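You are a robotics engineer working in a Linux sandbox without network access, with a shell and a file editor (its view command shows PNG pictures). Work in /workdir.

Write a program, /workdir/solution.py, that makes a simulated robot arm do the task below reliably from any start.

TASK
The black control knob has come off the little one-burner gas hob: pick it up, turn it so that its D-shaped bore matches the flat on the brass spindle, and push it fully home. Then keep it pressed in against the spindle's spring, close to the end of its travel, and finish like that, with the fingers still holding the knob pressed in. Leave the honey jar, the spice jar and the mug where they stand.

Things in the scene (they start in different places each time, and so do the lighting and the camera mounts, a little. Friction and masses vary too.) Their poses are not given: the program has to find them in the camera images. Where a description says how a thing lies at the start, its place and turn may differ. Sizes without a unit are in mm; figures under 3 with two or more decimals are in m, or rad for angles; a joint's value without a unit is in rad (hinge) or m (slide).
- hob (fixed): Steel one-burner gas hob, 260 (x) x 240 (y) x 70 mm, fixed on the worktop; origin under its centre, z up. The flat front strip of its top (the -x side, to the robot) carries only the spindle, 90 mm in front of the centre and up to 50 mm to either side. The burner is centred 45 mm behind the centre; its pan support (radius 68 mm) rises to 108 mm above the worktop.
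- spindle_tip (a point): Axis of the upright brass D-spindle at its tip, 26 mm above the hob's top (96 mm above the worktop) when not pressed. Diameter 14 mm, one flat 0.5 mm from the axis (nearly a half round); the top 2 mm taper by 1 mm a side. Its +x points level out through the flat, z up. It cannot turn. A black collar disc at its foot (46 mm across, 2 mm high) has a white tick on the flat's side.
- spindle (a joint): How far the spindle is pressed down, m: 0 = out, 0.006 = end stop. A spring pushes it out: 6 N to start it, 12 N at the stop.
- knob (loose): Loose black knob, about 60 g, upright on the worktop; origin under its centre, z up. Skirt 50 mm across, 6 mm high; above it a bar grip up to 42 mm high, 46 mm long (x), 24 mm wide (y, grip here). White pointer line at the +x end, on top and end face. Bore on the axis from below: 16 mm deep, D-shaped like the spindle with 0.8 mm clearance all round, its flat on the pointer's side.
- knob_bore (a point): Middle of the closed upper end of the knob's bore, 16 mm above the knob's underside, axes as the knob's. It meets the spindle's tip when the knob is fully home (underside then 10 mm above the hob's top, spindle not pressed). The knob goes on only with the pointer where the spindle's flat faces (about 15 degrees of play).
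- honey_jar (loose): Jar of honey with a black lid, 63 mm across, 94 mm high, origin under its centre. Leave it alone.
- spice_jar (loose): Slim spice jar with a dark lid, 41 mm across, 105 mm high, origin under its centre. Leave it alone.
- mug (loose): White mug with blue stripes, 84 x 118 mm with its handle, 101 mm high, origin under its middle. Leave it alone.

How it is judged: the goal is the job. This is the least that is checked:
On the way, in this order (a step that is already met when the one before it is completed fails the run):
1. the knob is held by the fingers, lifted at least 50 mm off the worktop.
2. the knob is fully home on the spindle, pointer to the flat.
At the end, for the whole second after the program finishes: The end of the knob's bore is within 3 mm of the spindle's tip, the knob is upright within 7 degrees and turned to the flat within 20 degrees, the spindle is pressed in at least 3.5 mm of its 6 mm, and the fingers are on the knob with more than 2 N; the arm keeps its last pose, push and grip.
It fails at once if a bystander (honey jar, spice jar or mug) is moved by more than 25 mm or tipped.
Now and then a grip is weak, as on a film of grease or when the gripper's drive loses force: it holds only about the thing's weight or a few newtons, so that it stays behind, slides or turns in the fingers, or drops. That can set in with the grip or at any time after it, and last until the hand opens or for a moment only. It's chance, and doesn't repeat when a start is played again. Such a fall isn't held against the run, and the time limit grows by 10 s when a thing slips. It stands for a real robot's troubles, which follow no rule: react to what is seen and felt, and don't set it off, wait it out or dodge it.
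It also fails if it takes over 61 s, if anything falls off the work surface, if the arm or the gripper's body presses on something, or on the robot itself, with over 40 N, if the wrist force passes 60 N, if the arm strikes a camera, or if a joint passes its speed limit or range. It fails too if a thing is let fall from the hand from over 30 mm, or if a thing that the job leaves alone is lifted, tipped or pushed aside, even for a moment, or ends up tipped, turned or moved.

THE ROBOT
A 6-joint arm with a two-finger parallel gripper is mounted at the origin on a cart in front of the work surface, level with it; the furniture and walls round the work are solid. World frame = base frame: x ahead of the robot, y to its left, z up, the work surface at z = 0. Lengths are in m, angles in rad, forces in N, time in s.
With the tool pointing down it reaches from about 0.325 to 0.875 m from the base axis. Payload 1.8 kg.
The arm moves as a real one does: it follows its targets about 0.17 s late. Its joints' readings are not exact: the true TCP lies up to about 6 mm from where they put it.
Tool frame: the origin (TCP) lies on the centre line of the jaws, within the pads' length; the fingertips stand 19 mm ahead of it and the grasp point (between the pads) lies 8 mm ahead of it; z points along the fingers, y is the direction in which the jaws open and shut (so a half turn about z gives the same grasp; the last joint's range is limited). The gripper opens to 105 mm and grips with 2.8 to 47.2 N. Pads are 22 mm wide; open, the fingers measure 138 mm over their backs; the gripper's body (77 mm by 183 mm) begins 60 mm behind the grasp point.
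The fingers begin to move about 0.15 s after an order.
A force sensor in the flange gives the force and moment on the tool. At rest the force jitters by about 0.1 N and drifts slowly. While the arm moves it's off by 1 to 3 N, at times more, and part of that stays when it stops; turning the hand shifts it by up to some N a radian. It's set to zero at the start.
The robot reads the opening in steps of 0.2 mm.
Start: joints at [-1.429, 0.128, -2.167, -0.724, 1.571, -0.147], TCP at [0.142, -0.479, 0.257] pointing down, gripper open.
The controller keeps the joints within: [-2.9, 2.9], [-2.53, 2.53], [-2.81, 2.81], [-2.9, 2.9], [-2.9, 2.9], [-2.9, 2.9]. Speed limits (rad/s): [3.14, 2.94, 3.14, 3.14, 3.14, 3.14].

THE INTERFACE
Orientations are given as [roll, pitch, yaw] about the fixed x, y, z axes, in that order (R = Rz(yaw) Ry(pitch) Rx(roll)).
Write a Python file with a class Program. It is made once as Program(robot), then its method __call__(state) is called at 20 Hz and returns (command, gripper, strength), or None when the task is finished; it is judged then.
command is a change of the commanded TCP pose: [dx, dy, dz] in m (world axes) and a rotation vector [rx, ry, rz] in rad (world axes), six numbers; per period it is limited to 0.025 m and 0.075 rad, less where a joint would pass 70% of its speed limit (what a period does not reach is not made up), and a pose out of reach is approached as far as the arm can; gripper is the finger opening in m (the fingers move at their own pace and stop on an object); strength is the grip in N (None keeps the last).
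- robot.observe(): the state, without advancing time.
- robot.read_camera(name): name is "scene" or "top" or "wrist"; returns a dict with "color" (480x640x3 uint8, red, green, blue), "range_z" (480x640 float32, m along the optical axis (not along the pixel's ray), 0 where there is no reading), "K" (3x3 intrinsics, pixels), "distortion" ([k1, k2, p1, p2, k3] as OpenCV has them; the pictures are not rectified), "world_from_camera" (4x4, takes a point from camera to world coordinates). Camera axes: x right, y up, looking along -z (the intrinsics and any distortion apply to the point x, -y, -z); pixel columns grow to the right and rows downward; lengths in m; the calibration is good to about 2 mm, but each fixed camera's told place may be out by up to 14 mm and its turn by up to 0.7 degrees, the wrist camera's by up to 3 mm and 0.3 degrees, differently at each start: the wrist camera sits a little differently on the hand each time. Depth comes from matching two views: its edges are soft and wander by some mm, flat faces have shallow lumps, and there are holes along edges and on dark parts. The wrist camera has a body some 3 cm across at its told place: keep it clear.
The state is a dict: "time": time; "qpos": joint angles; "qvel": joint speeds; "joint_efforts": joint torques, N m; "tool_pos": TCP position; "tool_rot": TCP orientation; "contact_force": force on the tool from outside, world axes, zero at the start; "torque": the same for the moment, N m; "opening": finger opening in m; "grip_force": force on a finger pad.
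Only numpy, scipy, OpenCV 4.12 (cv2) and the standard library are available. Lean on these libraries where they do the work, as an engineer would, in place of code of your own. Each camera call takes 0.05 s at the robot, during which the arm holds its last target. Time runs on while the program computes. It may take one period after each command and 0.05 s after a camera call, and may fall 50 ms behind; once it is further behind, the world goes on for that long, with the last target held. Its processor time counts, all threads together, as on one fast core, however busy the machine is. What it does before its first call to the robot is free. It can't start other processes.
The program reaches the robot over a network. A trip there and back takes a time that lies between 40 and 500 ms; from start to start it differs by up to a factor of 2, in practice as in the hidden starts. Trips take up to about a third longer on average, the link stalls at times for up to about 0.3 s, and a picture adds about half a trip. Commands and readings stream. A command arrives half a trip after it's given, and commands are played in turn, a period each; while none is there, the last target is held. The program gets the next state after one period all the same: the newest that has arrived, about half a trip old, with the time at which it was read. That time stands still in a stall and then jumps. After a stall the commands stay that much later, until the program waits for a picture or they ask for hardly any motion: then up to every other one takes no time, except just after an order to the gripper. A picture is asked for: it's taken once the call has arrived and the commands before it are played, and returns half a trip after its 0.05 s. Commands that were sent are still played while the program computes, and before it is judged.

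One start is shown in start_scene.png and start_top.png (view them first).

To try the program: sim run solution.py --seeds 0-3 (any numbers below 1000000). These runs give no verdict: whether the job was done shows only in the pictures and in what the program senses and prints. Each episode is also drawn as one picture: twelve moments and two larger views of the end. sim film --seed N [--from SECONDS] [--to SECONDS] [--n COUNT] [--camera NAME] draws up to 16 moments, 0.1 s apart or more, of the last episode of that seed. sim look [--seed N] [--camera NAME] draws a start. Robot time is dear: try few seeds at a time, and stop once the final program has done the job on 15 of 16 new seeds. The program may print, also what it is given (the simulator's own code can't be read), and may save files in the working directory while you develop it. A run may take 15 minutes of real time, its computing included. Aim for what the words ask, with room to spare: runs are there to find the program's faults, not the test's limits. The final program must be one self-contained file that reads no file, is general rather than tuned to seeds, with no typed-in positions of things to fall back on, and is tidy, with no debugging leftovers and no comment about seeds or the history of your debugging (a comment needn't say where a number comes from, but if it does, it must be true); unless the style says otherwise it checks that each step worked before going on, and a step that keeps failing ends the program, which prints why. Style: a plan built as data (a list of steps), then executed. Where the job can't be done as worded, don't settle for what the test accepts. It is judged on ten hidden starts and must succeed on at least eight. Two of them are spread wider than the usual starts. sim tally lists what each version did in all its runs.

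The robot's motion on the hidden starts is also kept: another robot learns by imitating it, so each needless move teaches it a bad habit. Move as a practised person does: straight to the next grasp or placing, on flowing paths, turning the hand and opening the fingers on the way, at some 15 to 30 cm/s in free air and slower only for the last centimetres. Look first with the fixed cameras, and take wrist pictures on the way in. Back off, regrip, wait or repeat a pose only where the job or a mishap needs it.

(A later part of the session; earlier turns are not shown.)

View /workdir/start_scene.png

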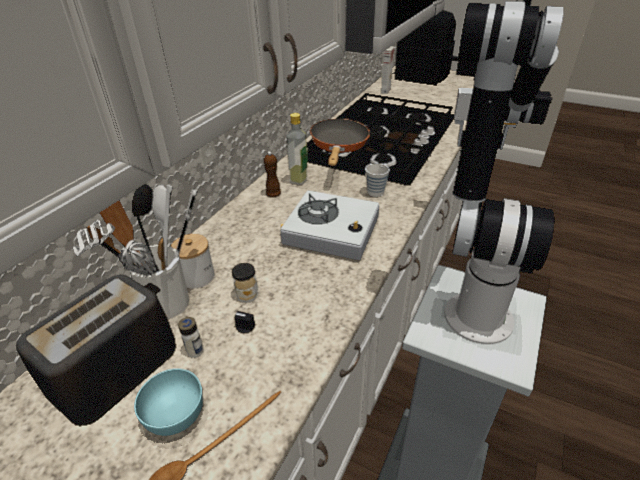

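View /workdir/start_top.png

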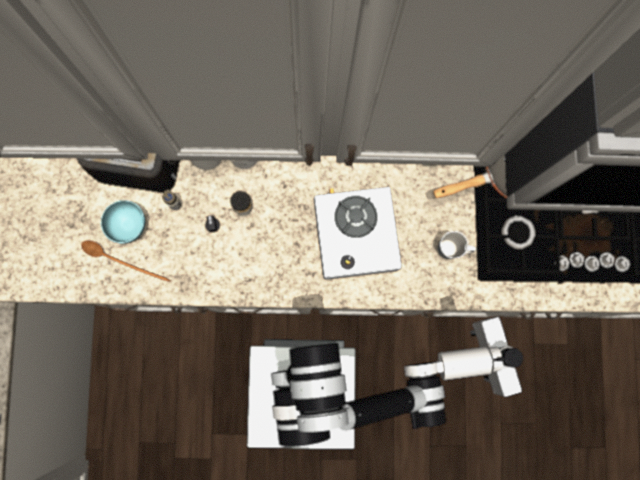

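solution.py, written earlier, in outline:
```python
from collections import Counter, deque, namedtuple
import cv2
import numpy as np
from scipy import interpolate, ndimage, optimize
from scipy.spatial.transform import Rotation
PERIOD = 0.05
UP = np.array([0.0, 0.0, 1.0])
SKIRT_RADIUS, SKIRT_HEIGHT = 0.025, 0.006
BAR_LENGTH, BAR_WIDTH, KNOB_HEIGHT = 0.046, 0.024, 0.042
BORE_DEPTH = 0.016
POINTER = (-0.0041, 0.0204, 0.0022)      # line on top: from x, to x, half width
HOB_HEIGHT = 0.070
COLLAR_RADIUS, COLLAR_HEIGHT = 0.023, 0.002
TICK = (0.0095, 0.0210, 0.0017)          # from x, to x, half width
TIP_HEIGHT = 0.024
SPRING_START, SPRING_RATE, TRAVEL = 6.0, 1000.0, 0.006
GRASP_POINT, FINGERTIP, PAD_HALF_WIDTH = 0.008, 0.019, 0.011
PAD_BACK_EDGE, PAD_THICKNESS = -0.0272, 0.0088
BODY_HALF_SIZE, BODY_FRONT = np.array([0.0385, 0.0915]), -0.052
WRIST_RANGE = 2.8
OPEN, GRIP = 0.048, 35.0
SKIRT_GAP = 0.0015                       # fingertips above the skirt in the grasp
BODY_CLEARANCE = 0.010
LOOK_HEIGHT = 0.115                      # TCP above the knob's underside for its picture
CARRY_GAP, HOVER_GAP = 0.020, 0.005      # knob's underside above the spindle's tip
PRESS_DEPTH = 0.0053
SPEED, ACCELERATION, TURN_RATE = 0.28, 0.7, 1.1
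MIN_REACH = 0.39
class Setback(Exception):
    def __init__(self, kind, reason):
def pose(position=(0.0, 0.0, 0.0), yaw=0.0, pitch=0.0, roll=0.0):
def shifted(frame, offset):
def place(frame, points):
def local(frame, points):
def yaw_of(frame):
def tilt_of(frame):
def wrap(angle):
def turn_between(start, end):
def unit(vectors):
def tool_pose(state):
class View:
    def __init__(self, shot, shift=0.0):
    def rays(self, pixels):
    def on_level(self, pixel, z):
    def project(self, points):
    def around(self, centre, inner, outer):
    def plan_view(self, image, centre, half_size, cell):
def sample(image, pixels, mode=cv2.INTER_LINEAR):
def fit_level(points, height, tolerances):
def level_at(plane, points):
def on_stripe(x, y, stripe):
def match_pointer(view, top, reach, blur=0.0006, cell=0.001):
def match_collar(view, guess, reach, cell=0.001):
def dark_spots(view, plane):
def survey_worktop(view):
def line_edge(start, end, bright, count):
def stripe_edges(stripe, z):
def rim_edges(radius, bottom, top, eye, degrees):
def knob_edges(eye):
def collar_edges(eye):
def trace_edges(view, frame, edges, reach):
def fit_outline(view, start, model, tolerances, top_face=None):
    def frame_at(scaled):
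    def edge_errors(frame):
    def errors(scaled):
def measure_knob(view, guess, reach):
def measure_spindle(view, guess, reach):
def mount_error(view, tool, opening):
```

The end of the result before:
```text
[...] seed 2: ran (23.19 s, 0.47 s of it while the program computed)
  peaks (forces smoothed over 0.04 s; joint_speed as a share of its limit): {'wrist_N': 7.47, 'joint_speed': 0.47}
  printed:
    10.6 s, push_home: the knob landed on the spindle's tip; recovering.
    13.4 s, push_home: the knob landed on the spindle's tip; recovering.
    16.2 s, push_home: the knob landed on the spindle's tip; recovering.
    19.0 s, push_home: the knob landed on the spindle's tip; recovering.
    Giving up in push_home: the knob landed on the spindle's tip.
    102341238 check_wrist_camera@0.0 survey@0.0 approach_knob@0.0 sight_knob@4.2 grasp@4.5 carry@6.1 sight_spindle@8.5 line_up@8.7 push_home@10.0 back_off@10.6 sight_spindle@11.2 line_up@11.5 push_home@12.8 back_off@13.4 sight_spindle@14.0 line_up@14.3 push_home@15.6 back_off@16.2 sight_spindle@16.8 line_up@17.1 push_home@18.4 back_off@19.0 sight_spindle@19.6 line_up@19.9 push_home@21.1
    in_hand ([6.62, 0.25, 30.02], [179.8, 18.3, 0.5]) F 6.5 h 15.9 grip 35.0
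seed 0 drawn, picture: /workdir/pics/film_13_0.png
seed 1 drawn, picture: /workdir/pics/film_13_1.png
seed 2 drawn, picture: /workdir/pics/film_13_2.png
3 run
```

```bash
cd /workdir; cat > an.py <<'E'
import pickle,sys
from solution import *
import solution
np.set_printoptions(precision=2,suppress=True,linewidth=200)
def f(T): return None if T is None else np.r_[T[:3,3]*1000, np.degrees(Rotation.from_matrix(T[:3,:3]).as_euler('xyz'))]
def L(k): return pickle.load(open(f'data/run_{k}.pkl','rb'))
def wv(d,i):
    c=d['shots'][i][2];tool=c['world_from_camera']@np.linalg.inv(d['cit']);return View(c,-tool[:3,:3]@d['cerr']),tool
def overlay(v,items,c,r=110,k=4):
    u,w=np.round(v.project(c)).astype(int);u=np.clip(u,r,640-r);w=np.clip(w,r,480-r)
    im=cv2.resize((255*(v.color[w-r:w+r,u-r:u+r,::-1]/255)**.55).astype(np.uint8),None,fx=k,fy=k,interpolation=cv2.INTER_CUBIC)
    for T,m in items:
        if T is None: continue
        for p in v.project(place(T,m(local(T,v.eye))[:,0])): cv2.circle(im,tuple(np.round((p-[u-r,w-r]+.5)*k-.5).astype(int)),1,(0,0,255),-1)
    return im
def tipm(e):
    a=np.radians(np.arange(90,271,15));p=np.c_[.006*np.cos(a),.006*np.sin(a),0*a+.024];q=np.array([[.0005,y,0] for y in np.linspace(-.007,.007,8)]);return np.r_[p,q][:,None]
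def trace(d,t0,t1,step=1):
    for n,st,c,o in d['log'][::step]:
        if t0<=st['time']<=t1: print(n,round(st['time'],2),c[:3,3]*1000,st['tool_pos']*1000,st['contact_force'],round(st['opening']*1000,1),round(st['grip_force'],1))
E
python3 -c "
from an import *
ims=[]
for key in (117046017,108953223):
    d=L(key);print([s[1] for s in d['shots']])
    e=[x for x in d['ev'] if x[0]=='grasp'][0];print(f(e[2]),f(e[4]))
    v,t=wv(d,2);ims.append(overlay(v,[(e[2],knob_edges)],e[2][:3,3]))
    near=v.around(e[2][:3,3],.045,.16);near=near[(near[:,2]>.06)&(near[:,2]<t[2,3])];q=local(t,near);q=q[abs(q[:,0])>.025];print(len(q),q[::len(q)//8+1]*1000)
    e=[x for x in d['ev'] if x[0]=='line_up'][0]
    v,t=wv(d,3);K=t@np.linalg.inv(e[4]);print(f(K),f(e[3]));ims.append(overlay(v,[(K,knob_edges),(e[3],collar_edges),(e[3],tipm)],K[:3,3]+[.01,0,0]))
cv2.imwrite('a.png',np.vstack([np.hstack(ims[:2]),np.hstack(ims[2:])]))
trace(d,5,9.9)
"
```

View /workdir/a.png

```text
['check_wrist_camera', 'survey', 'sight_knob', 'sight_spindle', 'sight_spindle', 'sight_spindle', 'sight_spindle', 'sight_spindle']
[474.53 375.36  -2.67   0.     0.     7.34] [  2.74   0.    29.12 180.    20.     0.  ]
515 [[  97.89 -140.64   57.22]
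 [  90.01 -136.68   60.29]
 [  80.81 -134.99   58.22]
 [  71.57 -129.9    56.36]
 [  61.18 -129.6    59.6 ]
 [  52.3  -129.37   60.25]
 [  41.48 -131.77   60.11]
 [  31.03 -135.34   57.01]]
[429.22 -39.06 115.64   0.27   1.61 -26.57] [445.89 -95.21  69.76   0.    -0.   -24.33]
['check_wrist_camera', 'survey', 'sight_knob', 'sight_spindle', 'sight_spindle', 'sight_spindle', 'sight_spindle', 'sight_spindle']
[416.39 290.83  -2.81   0.     0.    32.58] [  2.74   0.    29.12 180.    20.     0.  ]
27 [[-40.95  88.93  56.96]
 [-61.42 135.33  54.84]
 [-55.57 115.7   45.43]
 [-26.28 -25.44   4.95]
 [-34.55 -63.68  15.  ]
 [-32.68 -26.19   2.95]
 [-58.66 -17.19  24.72]]
[446.95  37.18 114.97  -0.05   1.52 -18.37] [470.4  -15.52  69.     0.     0.   -17.76]
grasp 5.02 [418.7  292.3   36.92] [417.12 300.5   84.59] [ 0.72  8.49 -0.04] 48.0 0.0
grasp 5.07 [418.7  292.3   34.42] [418.96 299.97  78.75] [ 0.82  8.67 -0.63] 48.0 0.0
grasp 5.12 [418.7  292.3   31.94] [419.87 299.58  71.62] [ 1.51  9.09 -0.78] 48.0 0.0
grasp 5.17 [418.7  292.3   29.47] [419.56 298.93  63.52] [ 0.94  8.93 -1.41] 48.0 0.0
grasp 5.22 [418.7  292.3   27.19] [418.34 298.02  55.44] [ 1.22  9.72 -1.86] 48.0 0.0
grasp 5.27 [418.7  292.3   26.31] [416.33 296.62  47.97] [ 1.11  9.48 -2.75] 48.0 0.0
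grasp 5.32 [418.7  292.3   26.31] [414.87 295.13  42.04] [ 0.18  8.8  -1.98] 48.0 0.0
grasp 5.37 [418.7  292.3   26.31] [415.16 294.34  38.18] [ 0.69  8.88 -1.94] 48.0 0.0
grasp 5.42 [418.7  292.3   26.31] [416.11 293.9   35.54] [ 1.05  8.8  -2.26] 48.0 0.0
grasp 5.47 [418.7  292.3   26.31] [417.06 293.52  33.42] [ 0.66  9.07 -1.62] 48.0 0.0
grasp 5.52 [418.7  292.3   26.31] [417.72 293.13  31.43] [ 1.07  8.88 -1.25] 48.0 0.0
grasp 5.57 [418.7  292.3   26.31] [418.01 292.73  29.69] [ 1.58  9.38 -1.34] 48.0 0.0
grasp 5.62 [418.7  292.3   26.31] [418.16 292.37  28.46] [ 0.58  9.2  -1.91] 48.0 0.0
grasp 5.67 [418.7  292.3   26.31] [418.32 292.15  27.82] [ 0.43  8.81 -1.77] 43.8 0.0
grasp 5.72 [418.7  292.3   26.31] [418.55 292.05  27.66] [ 0.6   9.12 -1.87] 36.2 0.0
grasp 5.77 [418.7  292.3   26.31] [418.74 292.    27.69] [ 0.36  9.14 -1.7 ] 27.3 0.0
carry 5.82 [418.7  292.3   27.76] [418.83 291.95  27.71] [ 0.51  9.14 -1.67] 23.9 35.0
carry 5.87 [418.7  292.28  29.89] [418.9  291.94  27.75] [ 1.07  9.17 -1.98] 23.9 35.0
carry 5.92 [418.71 292.23  34.18] [418.91 291.94  27.75] [ 0.61  8.6  -2.36] 23.9 35.0
carry 5.97 [418.72 292.09  40.24] [418.93 291.9   27.74] [ 0.37  9.2  -2.33] 23.9 35.0
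carry 6.02 [418.76 291.77  48.08] [418.95 291.91  27.75] [ 0.77  9.15 -2.6 ] 23.9 35.0
carry 6.07 [418.82 291.14  57.63] [418.95 291.89  27.74] [ 0.58  9.06 -2.62] 23.9 35.0
carry 6.12 [418.95 290.02  68.89] [418.95 291.89  27.74] [ 0.64  9.03 -2.42] 23.9 35.0
carry 6.17 [419.15 288.12  81.8 ] [418.94 291.87  27.75] [ 0.56  8.7  -2.91] 23.9 35.0
carry 6.22 [419.47 285.15  95.44] [418.31 291.49  28.42] [ 0.9   9.56 -2.79] 23.9 35.0
carry 6.27 [419.93 280.91 108.73] [416.99 290.74  30.95] [ 0.55  9.19 -3.66] 23.9 35.0
carry 6.32 [420.57 274.99 121.23] [416.39 290.24  36.36] [-0.01  8.72 -4.7 ] 23.9 35.0
carry 6.37 [421.36 267.69 131.36] [417.04 290.01  44.44] [ 0.59  9.02 -4.41] 23.9 35.0
carry 6.42 [422.25 259.45 138.64] [417.76 289.63  54.27] [ 1.21  9.65 -3.05] 23.9 35.0
carry 6.47 [423.25 250.18 143.43] [418.3  288.59  65.39] [ 1.04  9.28 -4.  ] 23.9 35.0
carry 6.52 [424.4  239.63 145.88] [418.86 286.78  77.68] [ 0.59  8.92 -3.2 ] 23.9 35.0
carry 6.57 [425.71 227.44 146.09] [419.55 284.1   90.7 ] [ 0.43 10.02 -2.87] 23.9 35.0
carry 6.62 [427.06 215.   145.86] [420.53 280.09 103.82] [ 0.58 10.04 -3.19] 23.9 35.0
carry 6.67 [428.33 203.25 145.64] [421.82 274.62 116.18] [ 0.15  8.7  -1.51] 23.9 35.0
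carry 6.72 [429.56 191.91 145.42] [423.89 268.02 127.29] [-0.1   7.36 -1.74] 23.9 35.0
carry 6.77 [430.76 180.79 145.22] [427.03 261.16 137.04] [ 0.77  8.9  -1.62] 23.9 35.0
carry 6.82 [431.95 169.73 145.01] [430.28 252.88 144.33] [ 1.67  9.77 -2.98] 23.9 35.0
carry 6.87 [433.16 158.57 144.8 ] [432.03 242.62 148.12] [ 2.48  9.67 -1.84] 23.9 35.0
carry 6.92 [434.4  147.14 144.58] [432.99 231.1  149.47] [ 0.56  9.26 -2.47] 23.9 35.0
carry 6.97 [435.69 135.23 144.36] [433.44 219.03 149.44] [ 0.96  8.67 -1.45] 23.9 35.0
carry 7.02 [437.06 122.52 144.12] [433.53 206.89 148.71] [ 2.11  7.47 -2.67] 23.9 35.0
carry 7.07 [438.54 108.79 143.87] [433.51 194.95 147.77] [ 2.19  6.8  -3.13] 23.9 35.0
carry 7.12 [440.05  94.91 143.61] [434.49 183.48 147.36] [ 1.37  8.81 -1.98] 23.9 35.0
carry 7.17 [441.55  81.03 143.34] [435.8  172.14 147.16] [ 2.11  8.   -3.02] 23.9 35.0
carry 7.22 [442.95  68.04 143.1 ] [437.09 160.7  146.98] [ 2.99  7.33 -3.31] 23.9 35.0
carry 7.27 [444.17  56.8  142.89] [438.35 148.99 146.78] [ 2.94  5.37 -2.89] 23.9 35.0
carry 7.32 [445.2   47.29 142.71] [439.69 136.8  146.57] [ 2.43  5.15 -2.48] 23.9 35.0
carry 7.37 [446.04  39.51 142.57] [441.09 123.97 146.35] [ 2.    5.47 -1.81] 23.9 35.0
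carry 7.42 [446.69  33.49 142.45] [442.55 110.59 146.12] [ 2.84  5.04 -2.98] 23.9 35.0
carry 7.47 [447.15  29.18 142.37] [444.05  96.95 145.93] [ 3.84  4.12 -1.29] 23.9 35.0
carry 7.52 [447.36  27.23 142.34] [445.47  83.56 145.73] [ 2.65  4.3  -2.14] 23.9 35.0
carry 7.57 [447.54  25.63 142.31] [446.76  71.05 145.52] [ 2.32  3.64 -2.96] 23.9 35.0
line_up 7.62 [447.95  24.96 142.31] [447.91  60.1  145.33] [ 2.37  3.72 -3.41] 23.9 35.0
line_up 7.94 [449.14  22.98 142.29] [449.47  26.5  144.41] [ 3.44  3.79 -2.31] 23.9 35.0
line_up 7.99 [451.14  19.67 142.23] [448.87  25.98 144.02] [ 3.48  4.23 -2.  ] 23.9 35.0
line_up 8.04 [453.93  15.04 142.05] [448.47  25.76 143.75] [ 3.11  3.87 -2.45] 23.9 35.0
line_up 8.09 [457.52   9.1  141.61] [448.18  25.66 143.57] [ 3.19  4.21 -2.18] 23.9 35.0
line_up 8.14 [461.46   2.57 140.78] [448.05  25.53 143.5 ] [ 3.32  4.5  -2.34] 23.9 35.0
line_up 8.19 [464.63  -2.68 139.7 ] [448.05  25.1  143.48] [ 3.15  5.05 -2.6 ] 23.9 35.0
line_up 8.24 [467.01  -6.61 138.51] [448.1   24.02 143.49] [ 2.88  4.87 -2.62] 23.9 35.0
line_up 8.29 [468.75  -9.5  137.28] [448.14  22.05 143.47] [ 2.27  5.   -2.28] 23.9 35.0
line_up 8.34 [470.01 -11.57 136.08] [449.02  18.93 143.51] [ 2.88  4.31 -2.58] 23.9 35.0
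line_up 8.39 [471.01 -13.24 134.78] [451.35  14.54 143.37] [ 2.47  4.63 -2.3 ] 23.9 35.0
line_up 8.44 [471.89 -14.69 133.15] [455.09   9.23 143.09] [ 2.58  4.68 -2.59] 23.9 35.0
line_up 8.49 [472.52 -15.73 131.15] [458.97   3.75 142.25] [ 3.68  4.53 -2.74] 23.9 35.0
line_up 8.54 [472.79 -16.18 129.08] [462.17  -1.2  140.81] [ 2.9   4.56 -2.83] 23.9 35.0
line_up 8.59 [472.81 -16.21 128.31] [464.67  -5.32 139.11] [ 3.04  4.51 -2.7 ] 23.9 35.0
line_up 8.64 [472.81 -16.21 128.31] [466.65  -8.59 137.49] [ 2.67  4.13 -2.43] 23.9 35.0
line_up 8.69 [472.81 -16.21 128.31] [468.32 -11.13 136.1 ] [ 2.86  4.04 -2.84] 23.9 35.0
line_up 8.74 [472.81 -16.21 128.31] [469.76 -13.1  134.81] [ 3.2   4.01 -2.6 ] 23.9 35.0
line_up 8.79 [472.81 -16.21 128.31] [470.95 -14.59 133.46] [ 3.31  4.57 -2.36] 23.9 35.0
line_up 8.84 [472.81 -16.21 128.31] [471.71 -15.57 131.92] [ 3.21  3.87 -1.98] 23.9 35.0
line_up 8.89 [472.81 -16.21 128.31] [471.97 -16.1  130.43] [ 2.94  3.79 -2.55] 23.9 35.0
line_up 8.94 [472.81 -16.21 128.31] [472.11 -16.36 129.43] [ 2.59  4.11 -2.56] 23.9 35.0
line_up 8.99 [472.81 -16.21 128.31] [472.27 -16.47 129.  ] [ 2.95  4.58 -2.72] 23.9 35.0
line_up 9.04 [472.81 -16.21 128.31] [472.44 -16.52 128.97] [ 2.89  4.31 -2.64] 23.9 35.0
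push_home 9.09 [473.03 -15.87 126.31] [472.59 -16.56 129.06] [ 2.92  4.27 -2.5 ] 23.9 35.0
push_home 9.14 [473.03 -15.87 125.06] [472.65 -16.59 129.09] [ 3.19  4.5  -2.29] 23.9 35.0
push_home 9.19 [473.03 -15.87 123.81] [472.68 -16.59 129.11] [ 3.    4.27 -2.3 ] 23.9 35.0
push_home 9.24 [473.03 -15.87 122.56] [472.7  -16.58 129.12] [ 2.76  4.48 -2.43] 23.9 35.0
push_home 9.29 [473.03 -15.87 121.31] [472.7  -16.58 129.12] [ 2.64  4.79 -2.35] 23.9 35.0
push_home 9.34 [473.03 -15.87 120.06] [472.94 -16.64 129.24] [ 2.52  4.11 -2.22] 23.9 35.0
push_home 9.39 [473.03 -15.87 118.81] [473.47 -16.76 129.09] [ 2.7   4.36 -2.36] 23.9 35.0
push_home 9.44 [473.03 -15.87 117.56] [473.97 -16.85 128.44] [ 2.63  4.24 -2.06] 23.9 35.0
push_home 9.49 [473.03 -15.87 117.56] [474.39 -16.95 127.41] [ 2.9   4.54 -2.54] 23.9 35.0
push_home 9.54 [473.03 -15.87 117.56] [474.82 -17.01 126.22] [ 3.06  4.62 -2.33] 23.9 35.0
push_home 9.59 [473.03 -15.87 117.56] [475.28 -17.13 125.04] [ 2.93  4.56 -2.04] 23.9 35.0
back_off 9.64 [473.02 -15.86 118.4 ] [475.83 -17.23 124.05] [1.08 4.49 3.42] 23.9 35.0
back_off 9.69 [472.92 -15.69 120.89] [476.54 -17.38 123.25] [1.45 5.   4.5 ] 23.9 35.0
back_off 9.74 [472.43 -14.9  124.96] [477.04 -17.47 122.49] [0.9  4.78 5.82] 23.9 35.0
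back_off 9.79 [471.04 -12.62 130.15] [477.34 -17.55 121.92] [0.41 4.6  5.94] 23.9 35.0
back_off 9.84 [468.26  -8.09 135.27] [477.52 -17.57 121.57] [0.33 4.83 6.29] 23.9 35.0
back_off 9.89 [464.09  -1.26 139.28] [477.59 -17.58 121.47] [0.79 4.66 6.02] 23.9 35.0
```

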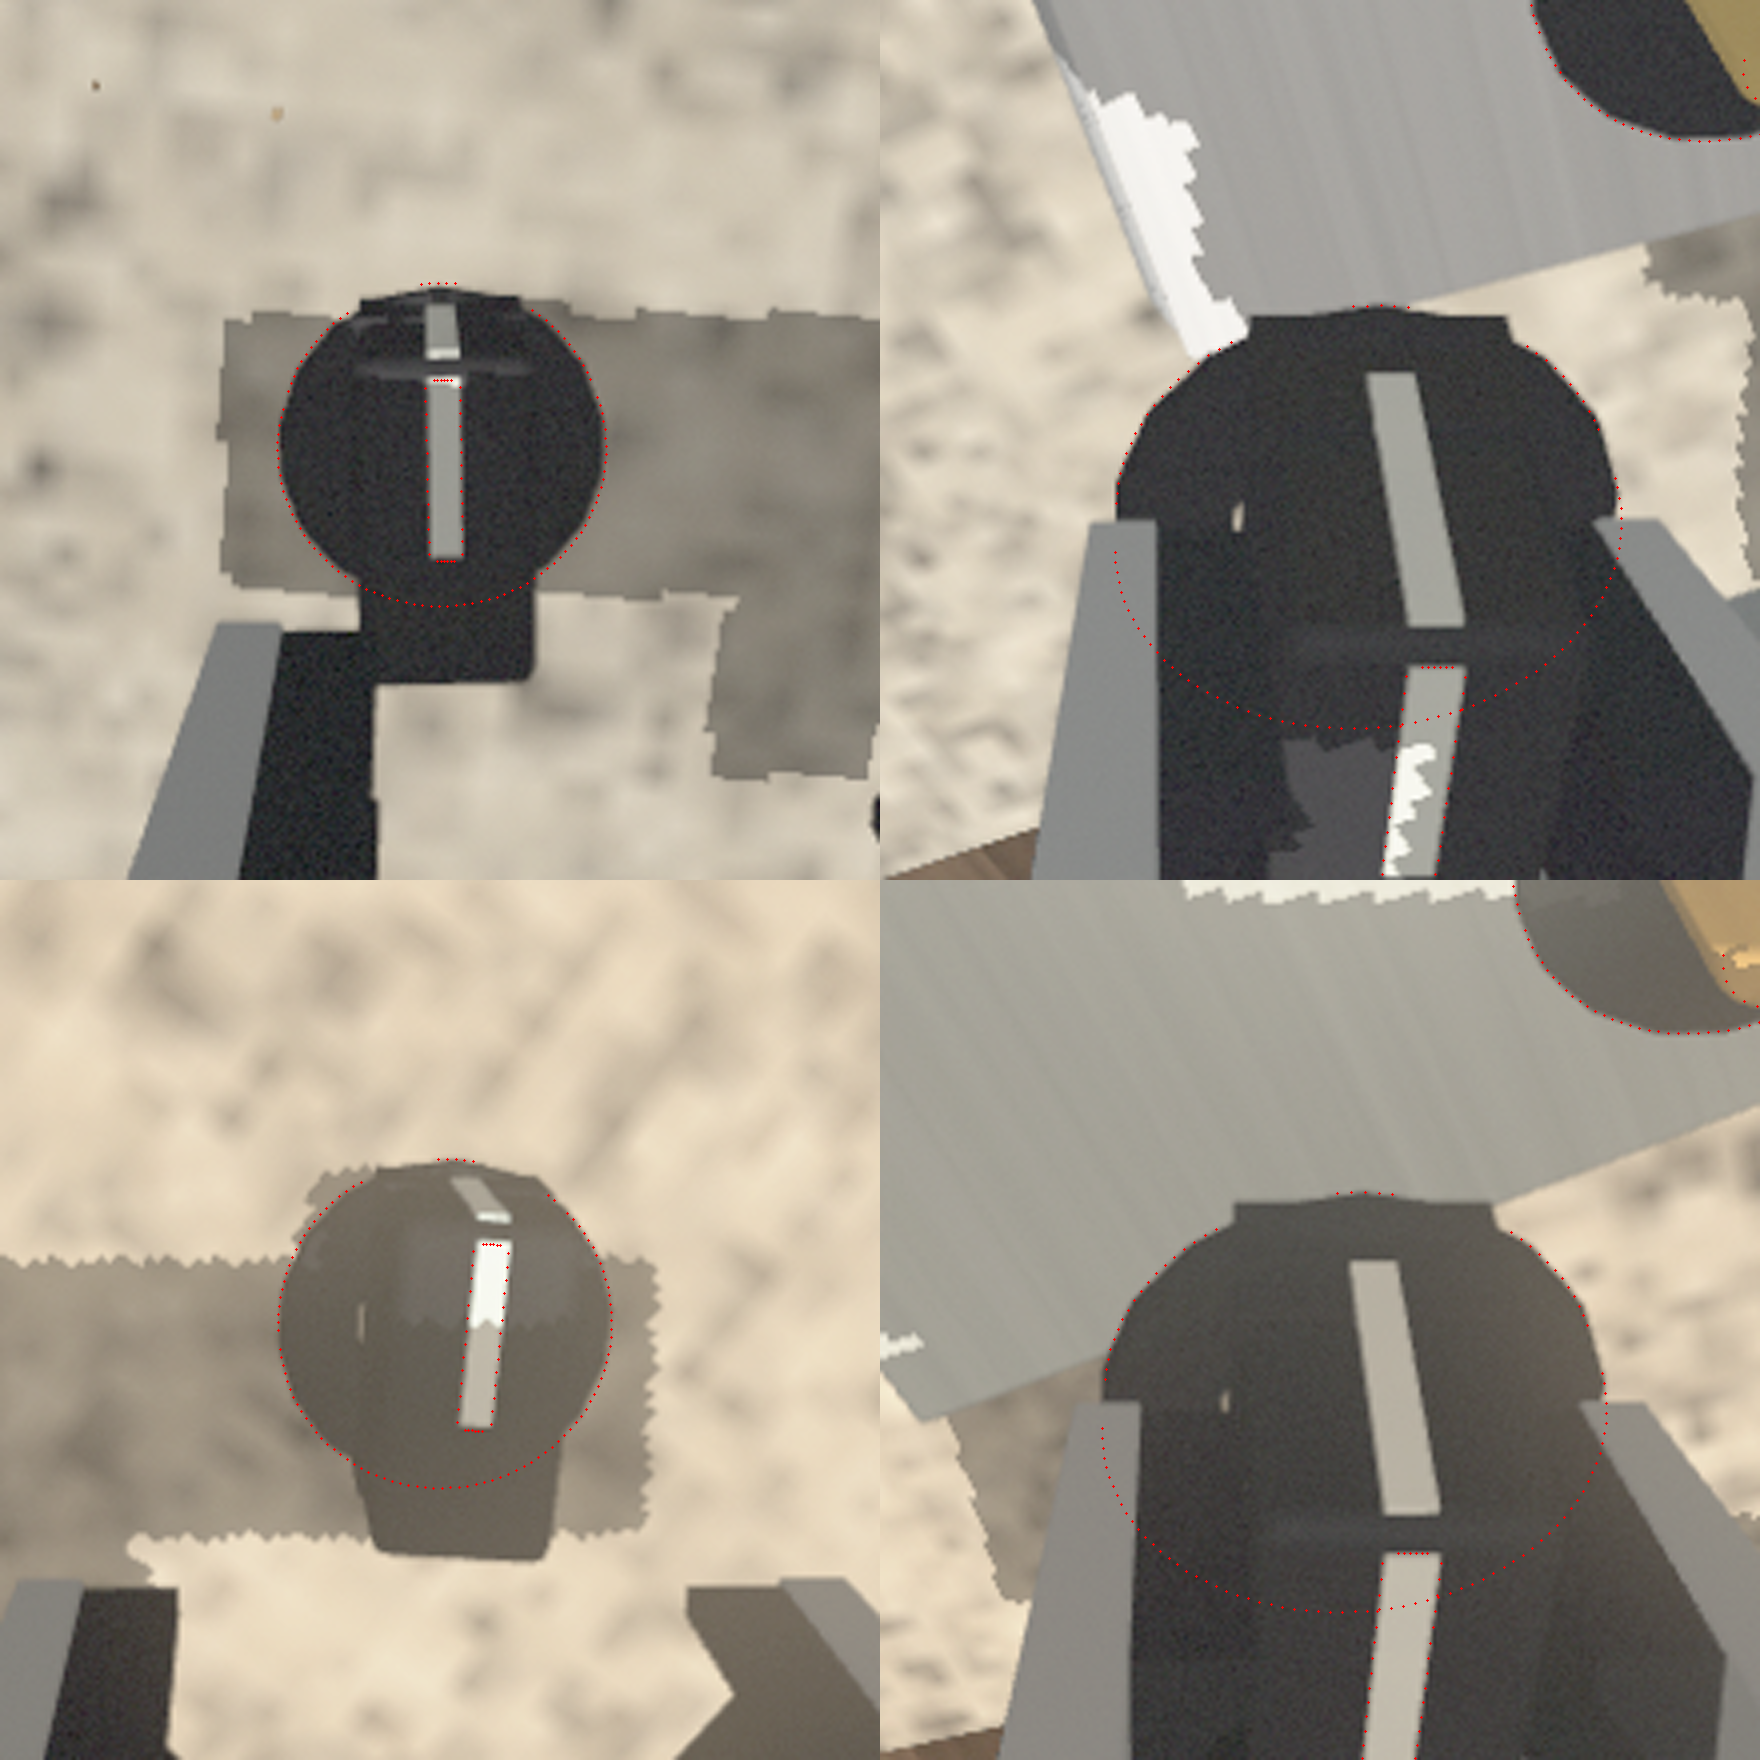

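```bash
cd /workdir; python3 -c "
from an import *
np.set_printoptions(precision=1)
for key,a,b in ((108953223,8.8,10.2),(117046017,9.9,11.3)):
  d=L(key)
  for n,st,c,o in d['log']:
    if a<st['time']<b: print(n[:5],round(st['time'],2),c[:3,3]*1000,st['tool_pos']*1000,st['qpos']*1000,st['joint_efforts'],(st['tool_rot'][1]*1000).round(1))
"
```

```text
line_ 8.84 [472.8 -16.2 128.3] [471.7 -15.6 131.9] [ -201.6   376.7 -2141.7  -634.   1601.7    97.3] [-10.3  -8.2  18.6  -5.7  -0.8  -0.6] 315.1
line_ 8.89 [472.8 -16.2 128.3] [472.  -16.1 130.4] [ -202.4   381.  -2141.6  -637.5  1601.4    96.3] [-10.6 -11.5  18.8  -5.7  -0.9  -0.6] 315.7
line_ 8.94 [472.8 -16.2 128.3] [472.1 -16.4 129.4] [ -202.8   383.8 -2141.6  -639.8  1601.1    95.7] [-11.  -12.1  18.9  -5.8  -0.8  -0.6] 316.2
line_ 8.99 [472.8 -16.2 128.3] [472.3 -16.5 129. ] [ -203.    385.1 -2141.6  -641.2  1601.1    95.3] [-11.2 -10.5  19.   -5.8  -0.9  -0.6] 316.1
line_ 9.04 [472.8 -16.2 128.3] [472.4 -16.5 129. ] [ -203.    385.4 -2141.6  -642.1  1601.     95.1] [-11.2  -8.4  19.1  -5.8  -1.   -0.7] 315.5
push_ 9.09 [473.  -15.9 126.3] [472.6 -16.6 129.1] [ -203.    385.4 -2141.6  -642.7  1601.     95. ] [-11.3  -8.6  19.3  -5.7  -0.9  -0.7] 314.9
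push_ 9.14 [473.  -15.9 125.1] [472.6 -16.6 129.1] [ -203.    385.4 -2141.6  -643.   1601.     94.9] [-11.3  -8.7  19.3  -5.7  -0.8  -0.7] 314.7
push_ 9.19 [473.  -15.9 123.8] [472.7 -16.6 129.1] [ -203.    385.4 -2141.6  -643.1  1600.9    94.9] [-11.3  -8.8  19.5  -5.7  -0.8  -0.6] 314.5
push_ 9.24 [473.  -15.9 122.6] [472.7 -16.6 129.1] [ -203.    385.4 -2141.6  -643.1  1600.9    94.9] [-11.5  -8.8  19.5  -5.7  -0.9  -0.6] 314.5
push_ 9.29 [473.  -15.9 121.3] [472.7 -16.6 129.1] [ -203.    385.4 -2141.6  -643.2  1600.9    94.9] [-11.4  -7.1  19.6  -5.9  -0.8  -0.6] 314.4
push_ 9.34 [473.  -15.9 120.1] [472.9 -16.6 129.2] [ -203.    385.5 -2141.6  -644.2  1600.9    94.9] [-10.6  -0.4  18.8  -5.9  -0.9  -0.6] 313.5
push_ 9.39 [473.  -15.9 118.8] [473.5 -16.8 129.1] [ -203.    386.6 -2141.6  -647.   1600.9    94.9] [-10.3   0.7  17.5  -5.7  -0.7  -0.5] 311.8
push_ 9.44 [473.  -15.9 117.6] [474.  -16.9 128.4] [ -203.    389.  -2141.6  -650.4  1600.9    94.9] [-10.2  -0.9  15.8  -5.8  -0.8  -0.5] 310.7
push_ 9.49 [473.  -15.9 117.6] [474.4 -16.9 127.4] [ -203.    392.2 -2141.6  -654.1  1600.9    94.9] [-9.9 -3.2 13.6 -5.8 -0.7 -0.4] 310.3
push_ 9.54 [473.  -15.9 117.6] [474.8 -17.  126.2] [ -203.    395.9 -2141.6  -658.1  1600.9    94.9] [-9.8 -4.9 11.2 -5.8 -0.8 -0.4] 310.0
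push_ 9.59 [473.  -15.9 117.6] [475.3 -17.1 125. ] [ -203.    399.6 -2141.6  -662.2  1600.9    94.9] [-9.6 -5.9  8.3 -5.8 -0.7 -0.3] 309.6
back_ 9.64 [473.  -15.9 118.4] [475.8 -17.2 124.1] [ -203.    402.9 -2141.5  -666.4  1600.9    94.9] [-9.4 -5.7  5.2 -5.8 -0.7 -0.3] 308.7
back_ 9.69 [472.9 -15.7 120.9] [476.5 -17.4 123.3] [ -203.    406.  -2141.5  -671.1  1601.     94.9] [-9.2 -4.7  1.8 -5.5 -0.7 -0.1] 307.0
back_ 9.74 [472.4 -14.9 125. ] [477.  -17.5 122.5] [ -203.    408.7 -2141.5  -674.8  1600.9    94.9] [-9.1 -6.1 -0.2 -5.5 -0.6 -0.1] 306.1
back_ 9.79 [471.  -12.6 130.1] [477.3 -17.5 121.9] [ -203.    410.6 -2141.5  -677.2  1601.     94.9] [-9.1 -6.6 -0.7 -5.4 -0.7 -0.1] 305.6
back_ 9.84 [468.3  -8.1 135.3] [477.5 -17.6 121.6] [ -203.    411.8 -2141.5  -678.6  1601.     94.9] [-9.1 -6.6 -1.  -5.4 -0.7 -0.2] 305.3
back_ 9.89 [464.1  -1.3 139.3] [477.6 -17.6 121.5] [ -203.    412.1 -2141.5  -679.1  1601.     94.9] [-9.  -8.6 -0.6 -5.  -0.7 -0.2] 305.1
back_ 9.94 [459.5   6.3 141.6] [477.6 -17.6 121.5] [ -203.    412.1 -2141.5  -679.1  1601.     94.9] [ -8.5 -22.7   0.8  -3.5  -0.6  -0.1] 305.1
back_ 9.99 [455.6  12.7 142.7] [477.6 -17.6 121.5] [ -203.    412.1 -2141.5  -679.1  1600.9    94.9] [ -6.2 -46.    2.7  -0.1  -0.6  -0.1] 305.1
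back_ 10.04 [452.5  17.6 143.1] [477.3 -17.5 122.3] [ -203.    409.6 -2141.2  -675.9  1601.     94.9] [ -0.2 -59.1   3.6   1.5  -0.5   0.4] 305.6
back_ 10.09 [450.3  21.2 143.3] [475.9 -17.3 124.3] [ -203.    402.4 -2141.4  -666.1  1600.9    96.3] [ 12.  -60.9   1.    0.8  -0.1   0.7] 308.4
back_ 10.14 [449.   23.3 143.3] [473.4 -16.2 127.6] [ -201.8   390.2 -2143.2  -652.1  1600.9   101.8] [ 21.  -63.   -1.2  -0.2   0.8   0.6] 312.0
back_ 10.19 [448.6  24.1 143.3] [470.  -12.5 131.7] [ -196.1   373.8 -2149.4  -640.6  1602.7   109.6] [ 21.  -53.   -0.7  -0.5   1.    0.7] 313.3
line_ 9.95 [448.1 -96.2 129.5] [447.2 -95.7 132.1] [ -376.4   350.8 -2188.5  -658.1  1582.2    38.4] [-10.5  -9.9  18.5  -5.7  -0.9  -0.8] 310.6
line_ 10.0 [448.1 -96.2 129.5] [447.3 -96.1 130.9] [ -376.9   354.3 -2188.4  -660.9  1581.9    37.6] [-10.8 -11.4  18.9  -5.7  -0.9  -0.7] 311.2
line_ 10.05 [448.1 -96.2 129.5] [447.4 -96.3 130.2] [ -377.1   356.3 -2188.4  -662.6  1581.7    37.2] [-11.  -10.4  19.1  -5.8  -0.9  -0.7] 311.5
line_ 10.1 [448.1 -96.2 129.5] [447.6 -96.4 130.1] [ -377.2   356.9 -2188.4  -663.7  1581.7    36.9] [-11.2  -8.3  19.2  -5.8  -0.9  -0.7] 311.0
push_ 10.15 [448.4 -96.  127.5] [447.8 -96.5 130.2] [ -377.2   357.  -2188.3  -664.4  1581.6    36.7] [-11.3  -7.4  19.5  -5.7  -0.8  -0.8] 310.2
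push_ 10.2 [448.4 -96.  126.3] [447.8 -96.5 130.2] [ -377.2   357.  -2188.4  -664.8  1581.6    36.7] [-11.2  -7.4  19.6  -5.7  -0.8  -0.6] 309.9
push_ 10.25 [448.4 -96.  125. ] [447.9 -96.5 130.2] [ -377.2   357.  -2188.3  -665.   1581.6    36.7] [-11.3  -7.5  19.7  -5.7  -0.9  -0.7] 309.7
push_ 10.3 [448.4 -96.  123.8] [447.9 -96.5 130.3] [ -377.2   357.  -2188.3  -665.2  1581.6    36.7] [-11.3  -7.4  19.9  -5.7  -0.9  -0.8] 309.5
push_ 10.35 [448.4 -96.  122.5] [447.9 -96.6 130.3] [ -377.2   357.  -2188.3  -665.2  1581.6    36.6] [-11.4  -7.2  20.1  -5.8  -0.9  -0.6] 309.5
push_ 10.4 [448.4 -96.  121.3] [448.  -96.6 130.3] [ -377.2   357.  -2188.4  -665.7  1581.6    36.6] [-10.9  -0.6  19.8  -6.   -0.9  -0.7] 309.1
push_ 10.45 [448.4 -96.  120. ] [448.5 -96.8 130.3] [ -377.2   357.8 -2188.3  -668.   1581.6    36.6] [-10.4   2.   18.7  -5.7  -0.7  -0.6] 307.5
push_ 10.5 [448.4 -96.  118.8] [449.  -97.  129.8] [ -377.2   359.9 -2188.3  -671.4  1581.6    36.6] [-10.2   0.8  17.2  -5.7  -0.8  -0.4] 306.2
push_ 10.55 [448.4 -96.  118.8] [449.4 -97.1 128.8] [ -377.2   363.1 -2188.3  -675.1  1581.6    36.6] [-10.1  -1.5  15.4  -5.8  -0.8  -0.4] 305.7
push_ 10.6 [448.4 -96.  118.8] [449.8 -97.3 127.7] [ -377.2   366.8 -2188.3  -679.1  1581.6    36.6] [-9.9 -3.4 13.1 -5.8 -0.7 -0.4] 305.4
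push_ 10.65 [448.4 -96.  118.8] [450.2 -97.5 126.5] [ -377.2   370.7 -2188.3  -683.3  1581.6    36.6] [-9.8 -4.6 10.4 -5.8 -0.7 -0.3] 305.0
push_ 10.7 [448.4 -96.  118.8] [450.7 -97.7 125.4] [ -377.2   374.4 -2188.3  -687.7  1581.6    36.6] [-9.4 -5.1  7.4 -5.9 -0.9 -0.3] 304.4
back_ 10.75 [448.4 -96.  119.6] [451.4 -97.9 124.6] [ -377.2   377.7 -2188.2  -692.3  1581.6    36.7] [-9.3 -4.3  4.1 -5.6 -0.8 -0.3] 303.0
back_ 10.8 [448.4 -95.8 122.1] [452.  -98.2 123.8] [ -377.2   380.7 -2188.2  -696.9  1581.6    36.6] [-9.1 -5.3  0.9 -5.3 -0.8 -0.2] 301.4
back_ 10.85 [448.  -94.9 126.2] [452.4 -98.3 123.2] [ -377.2   383.  -2188.2  -699.8  1581.6    36.7] [-9.2 -6.2 -0.2 -5.3 -0.7 -0.1] 300.7
back_ 10.9 [446.9 -92.5 131.4] [452.6 -98.4 122.8] [ -377.2   384.4 -2188.2  -701.6  1581.6    36.6] [-9.1 -5.8 -0.6 -5.3 -0.7 -0.2] 300.4
back_ 10.95 [444.8 -87.6 136.5] [452.7 -98.4 122.6] [ -377.2   385.1 -2188.2  -702.7  1581.6    36.6] [-9.  -4.7 -0.7 -5.4 -0.7 -0.2] 300.0
back_ 11.0 [441.6 -80.2 140.5] [452.8 -98.5 122.6] [ -377.2   385.3 -2188.2  -703.1  1581.6    36.6] [-9.1 -6.  -0.6 -5.3 -0.7 -0.3] 299.7
back_ 11.05 [438.  -72.1 142.8] [452.8 -98.5 122.6] [ -377.2   385.3 -2188.2  -703.1  1581.6    36.6] [ -8.7 -17.    0.7  -3.9  -0.6  -0.2] 299.7
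back_ 11.1 [435.  -65.2 143.9] [452.8 -98.5 122.6] [ -377.2   385.2 -2188.2  -703.1  1581.6    36.7] [ -7.4 -39.8   2.7  -0.9  -0.7  -0.1] 299.7
back_ 11.15 [432.7 -59.9 144.3] [452.6 -98.4 123. ] [ -377.2   383.8 -2188.   -701.2  1581.6    36.6] [ -2.8 -56.7   4.2   1.4  -0.5   0.3] 300.1
back_ 11.2 [431.1 -56.  144.4] [451.3 -97.9 124.5] [ -377.2   377.7 -2188.2  -692.1  1581.6    36.8] [  7.2 -61.4   3.    0.9  -0.3   0.9] 303.2
back_ 11.25 [430.1 -53.7 144.5] [449.2 -96.9 127.4] [ -376.8   366.4 -2189.   -677.5  1581.5    41.5] [ 19.6 -65.   -0.6  -0.3   0.6   0.7] 307.2
```

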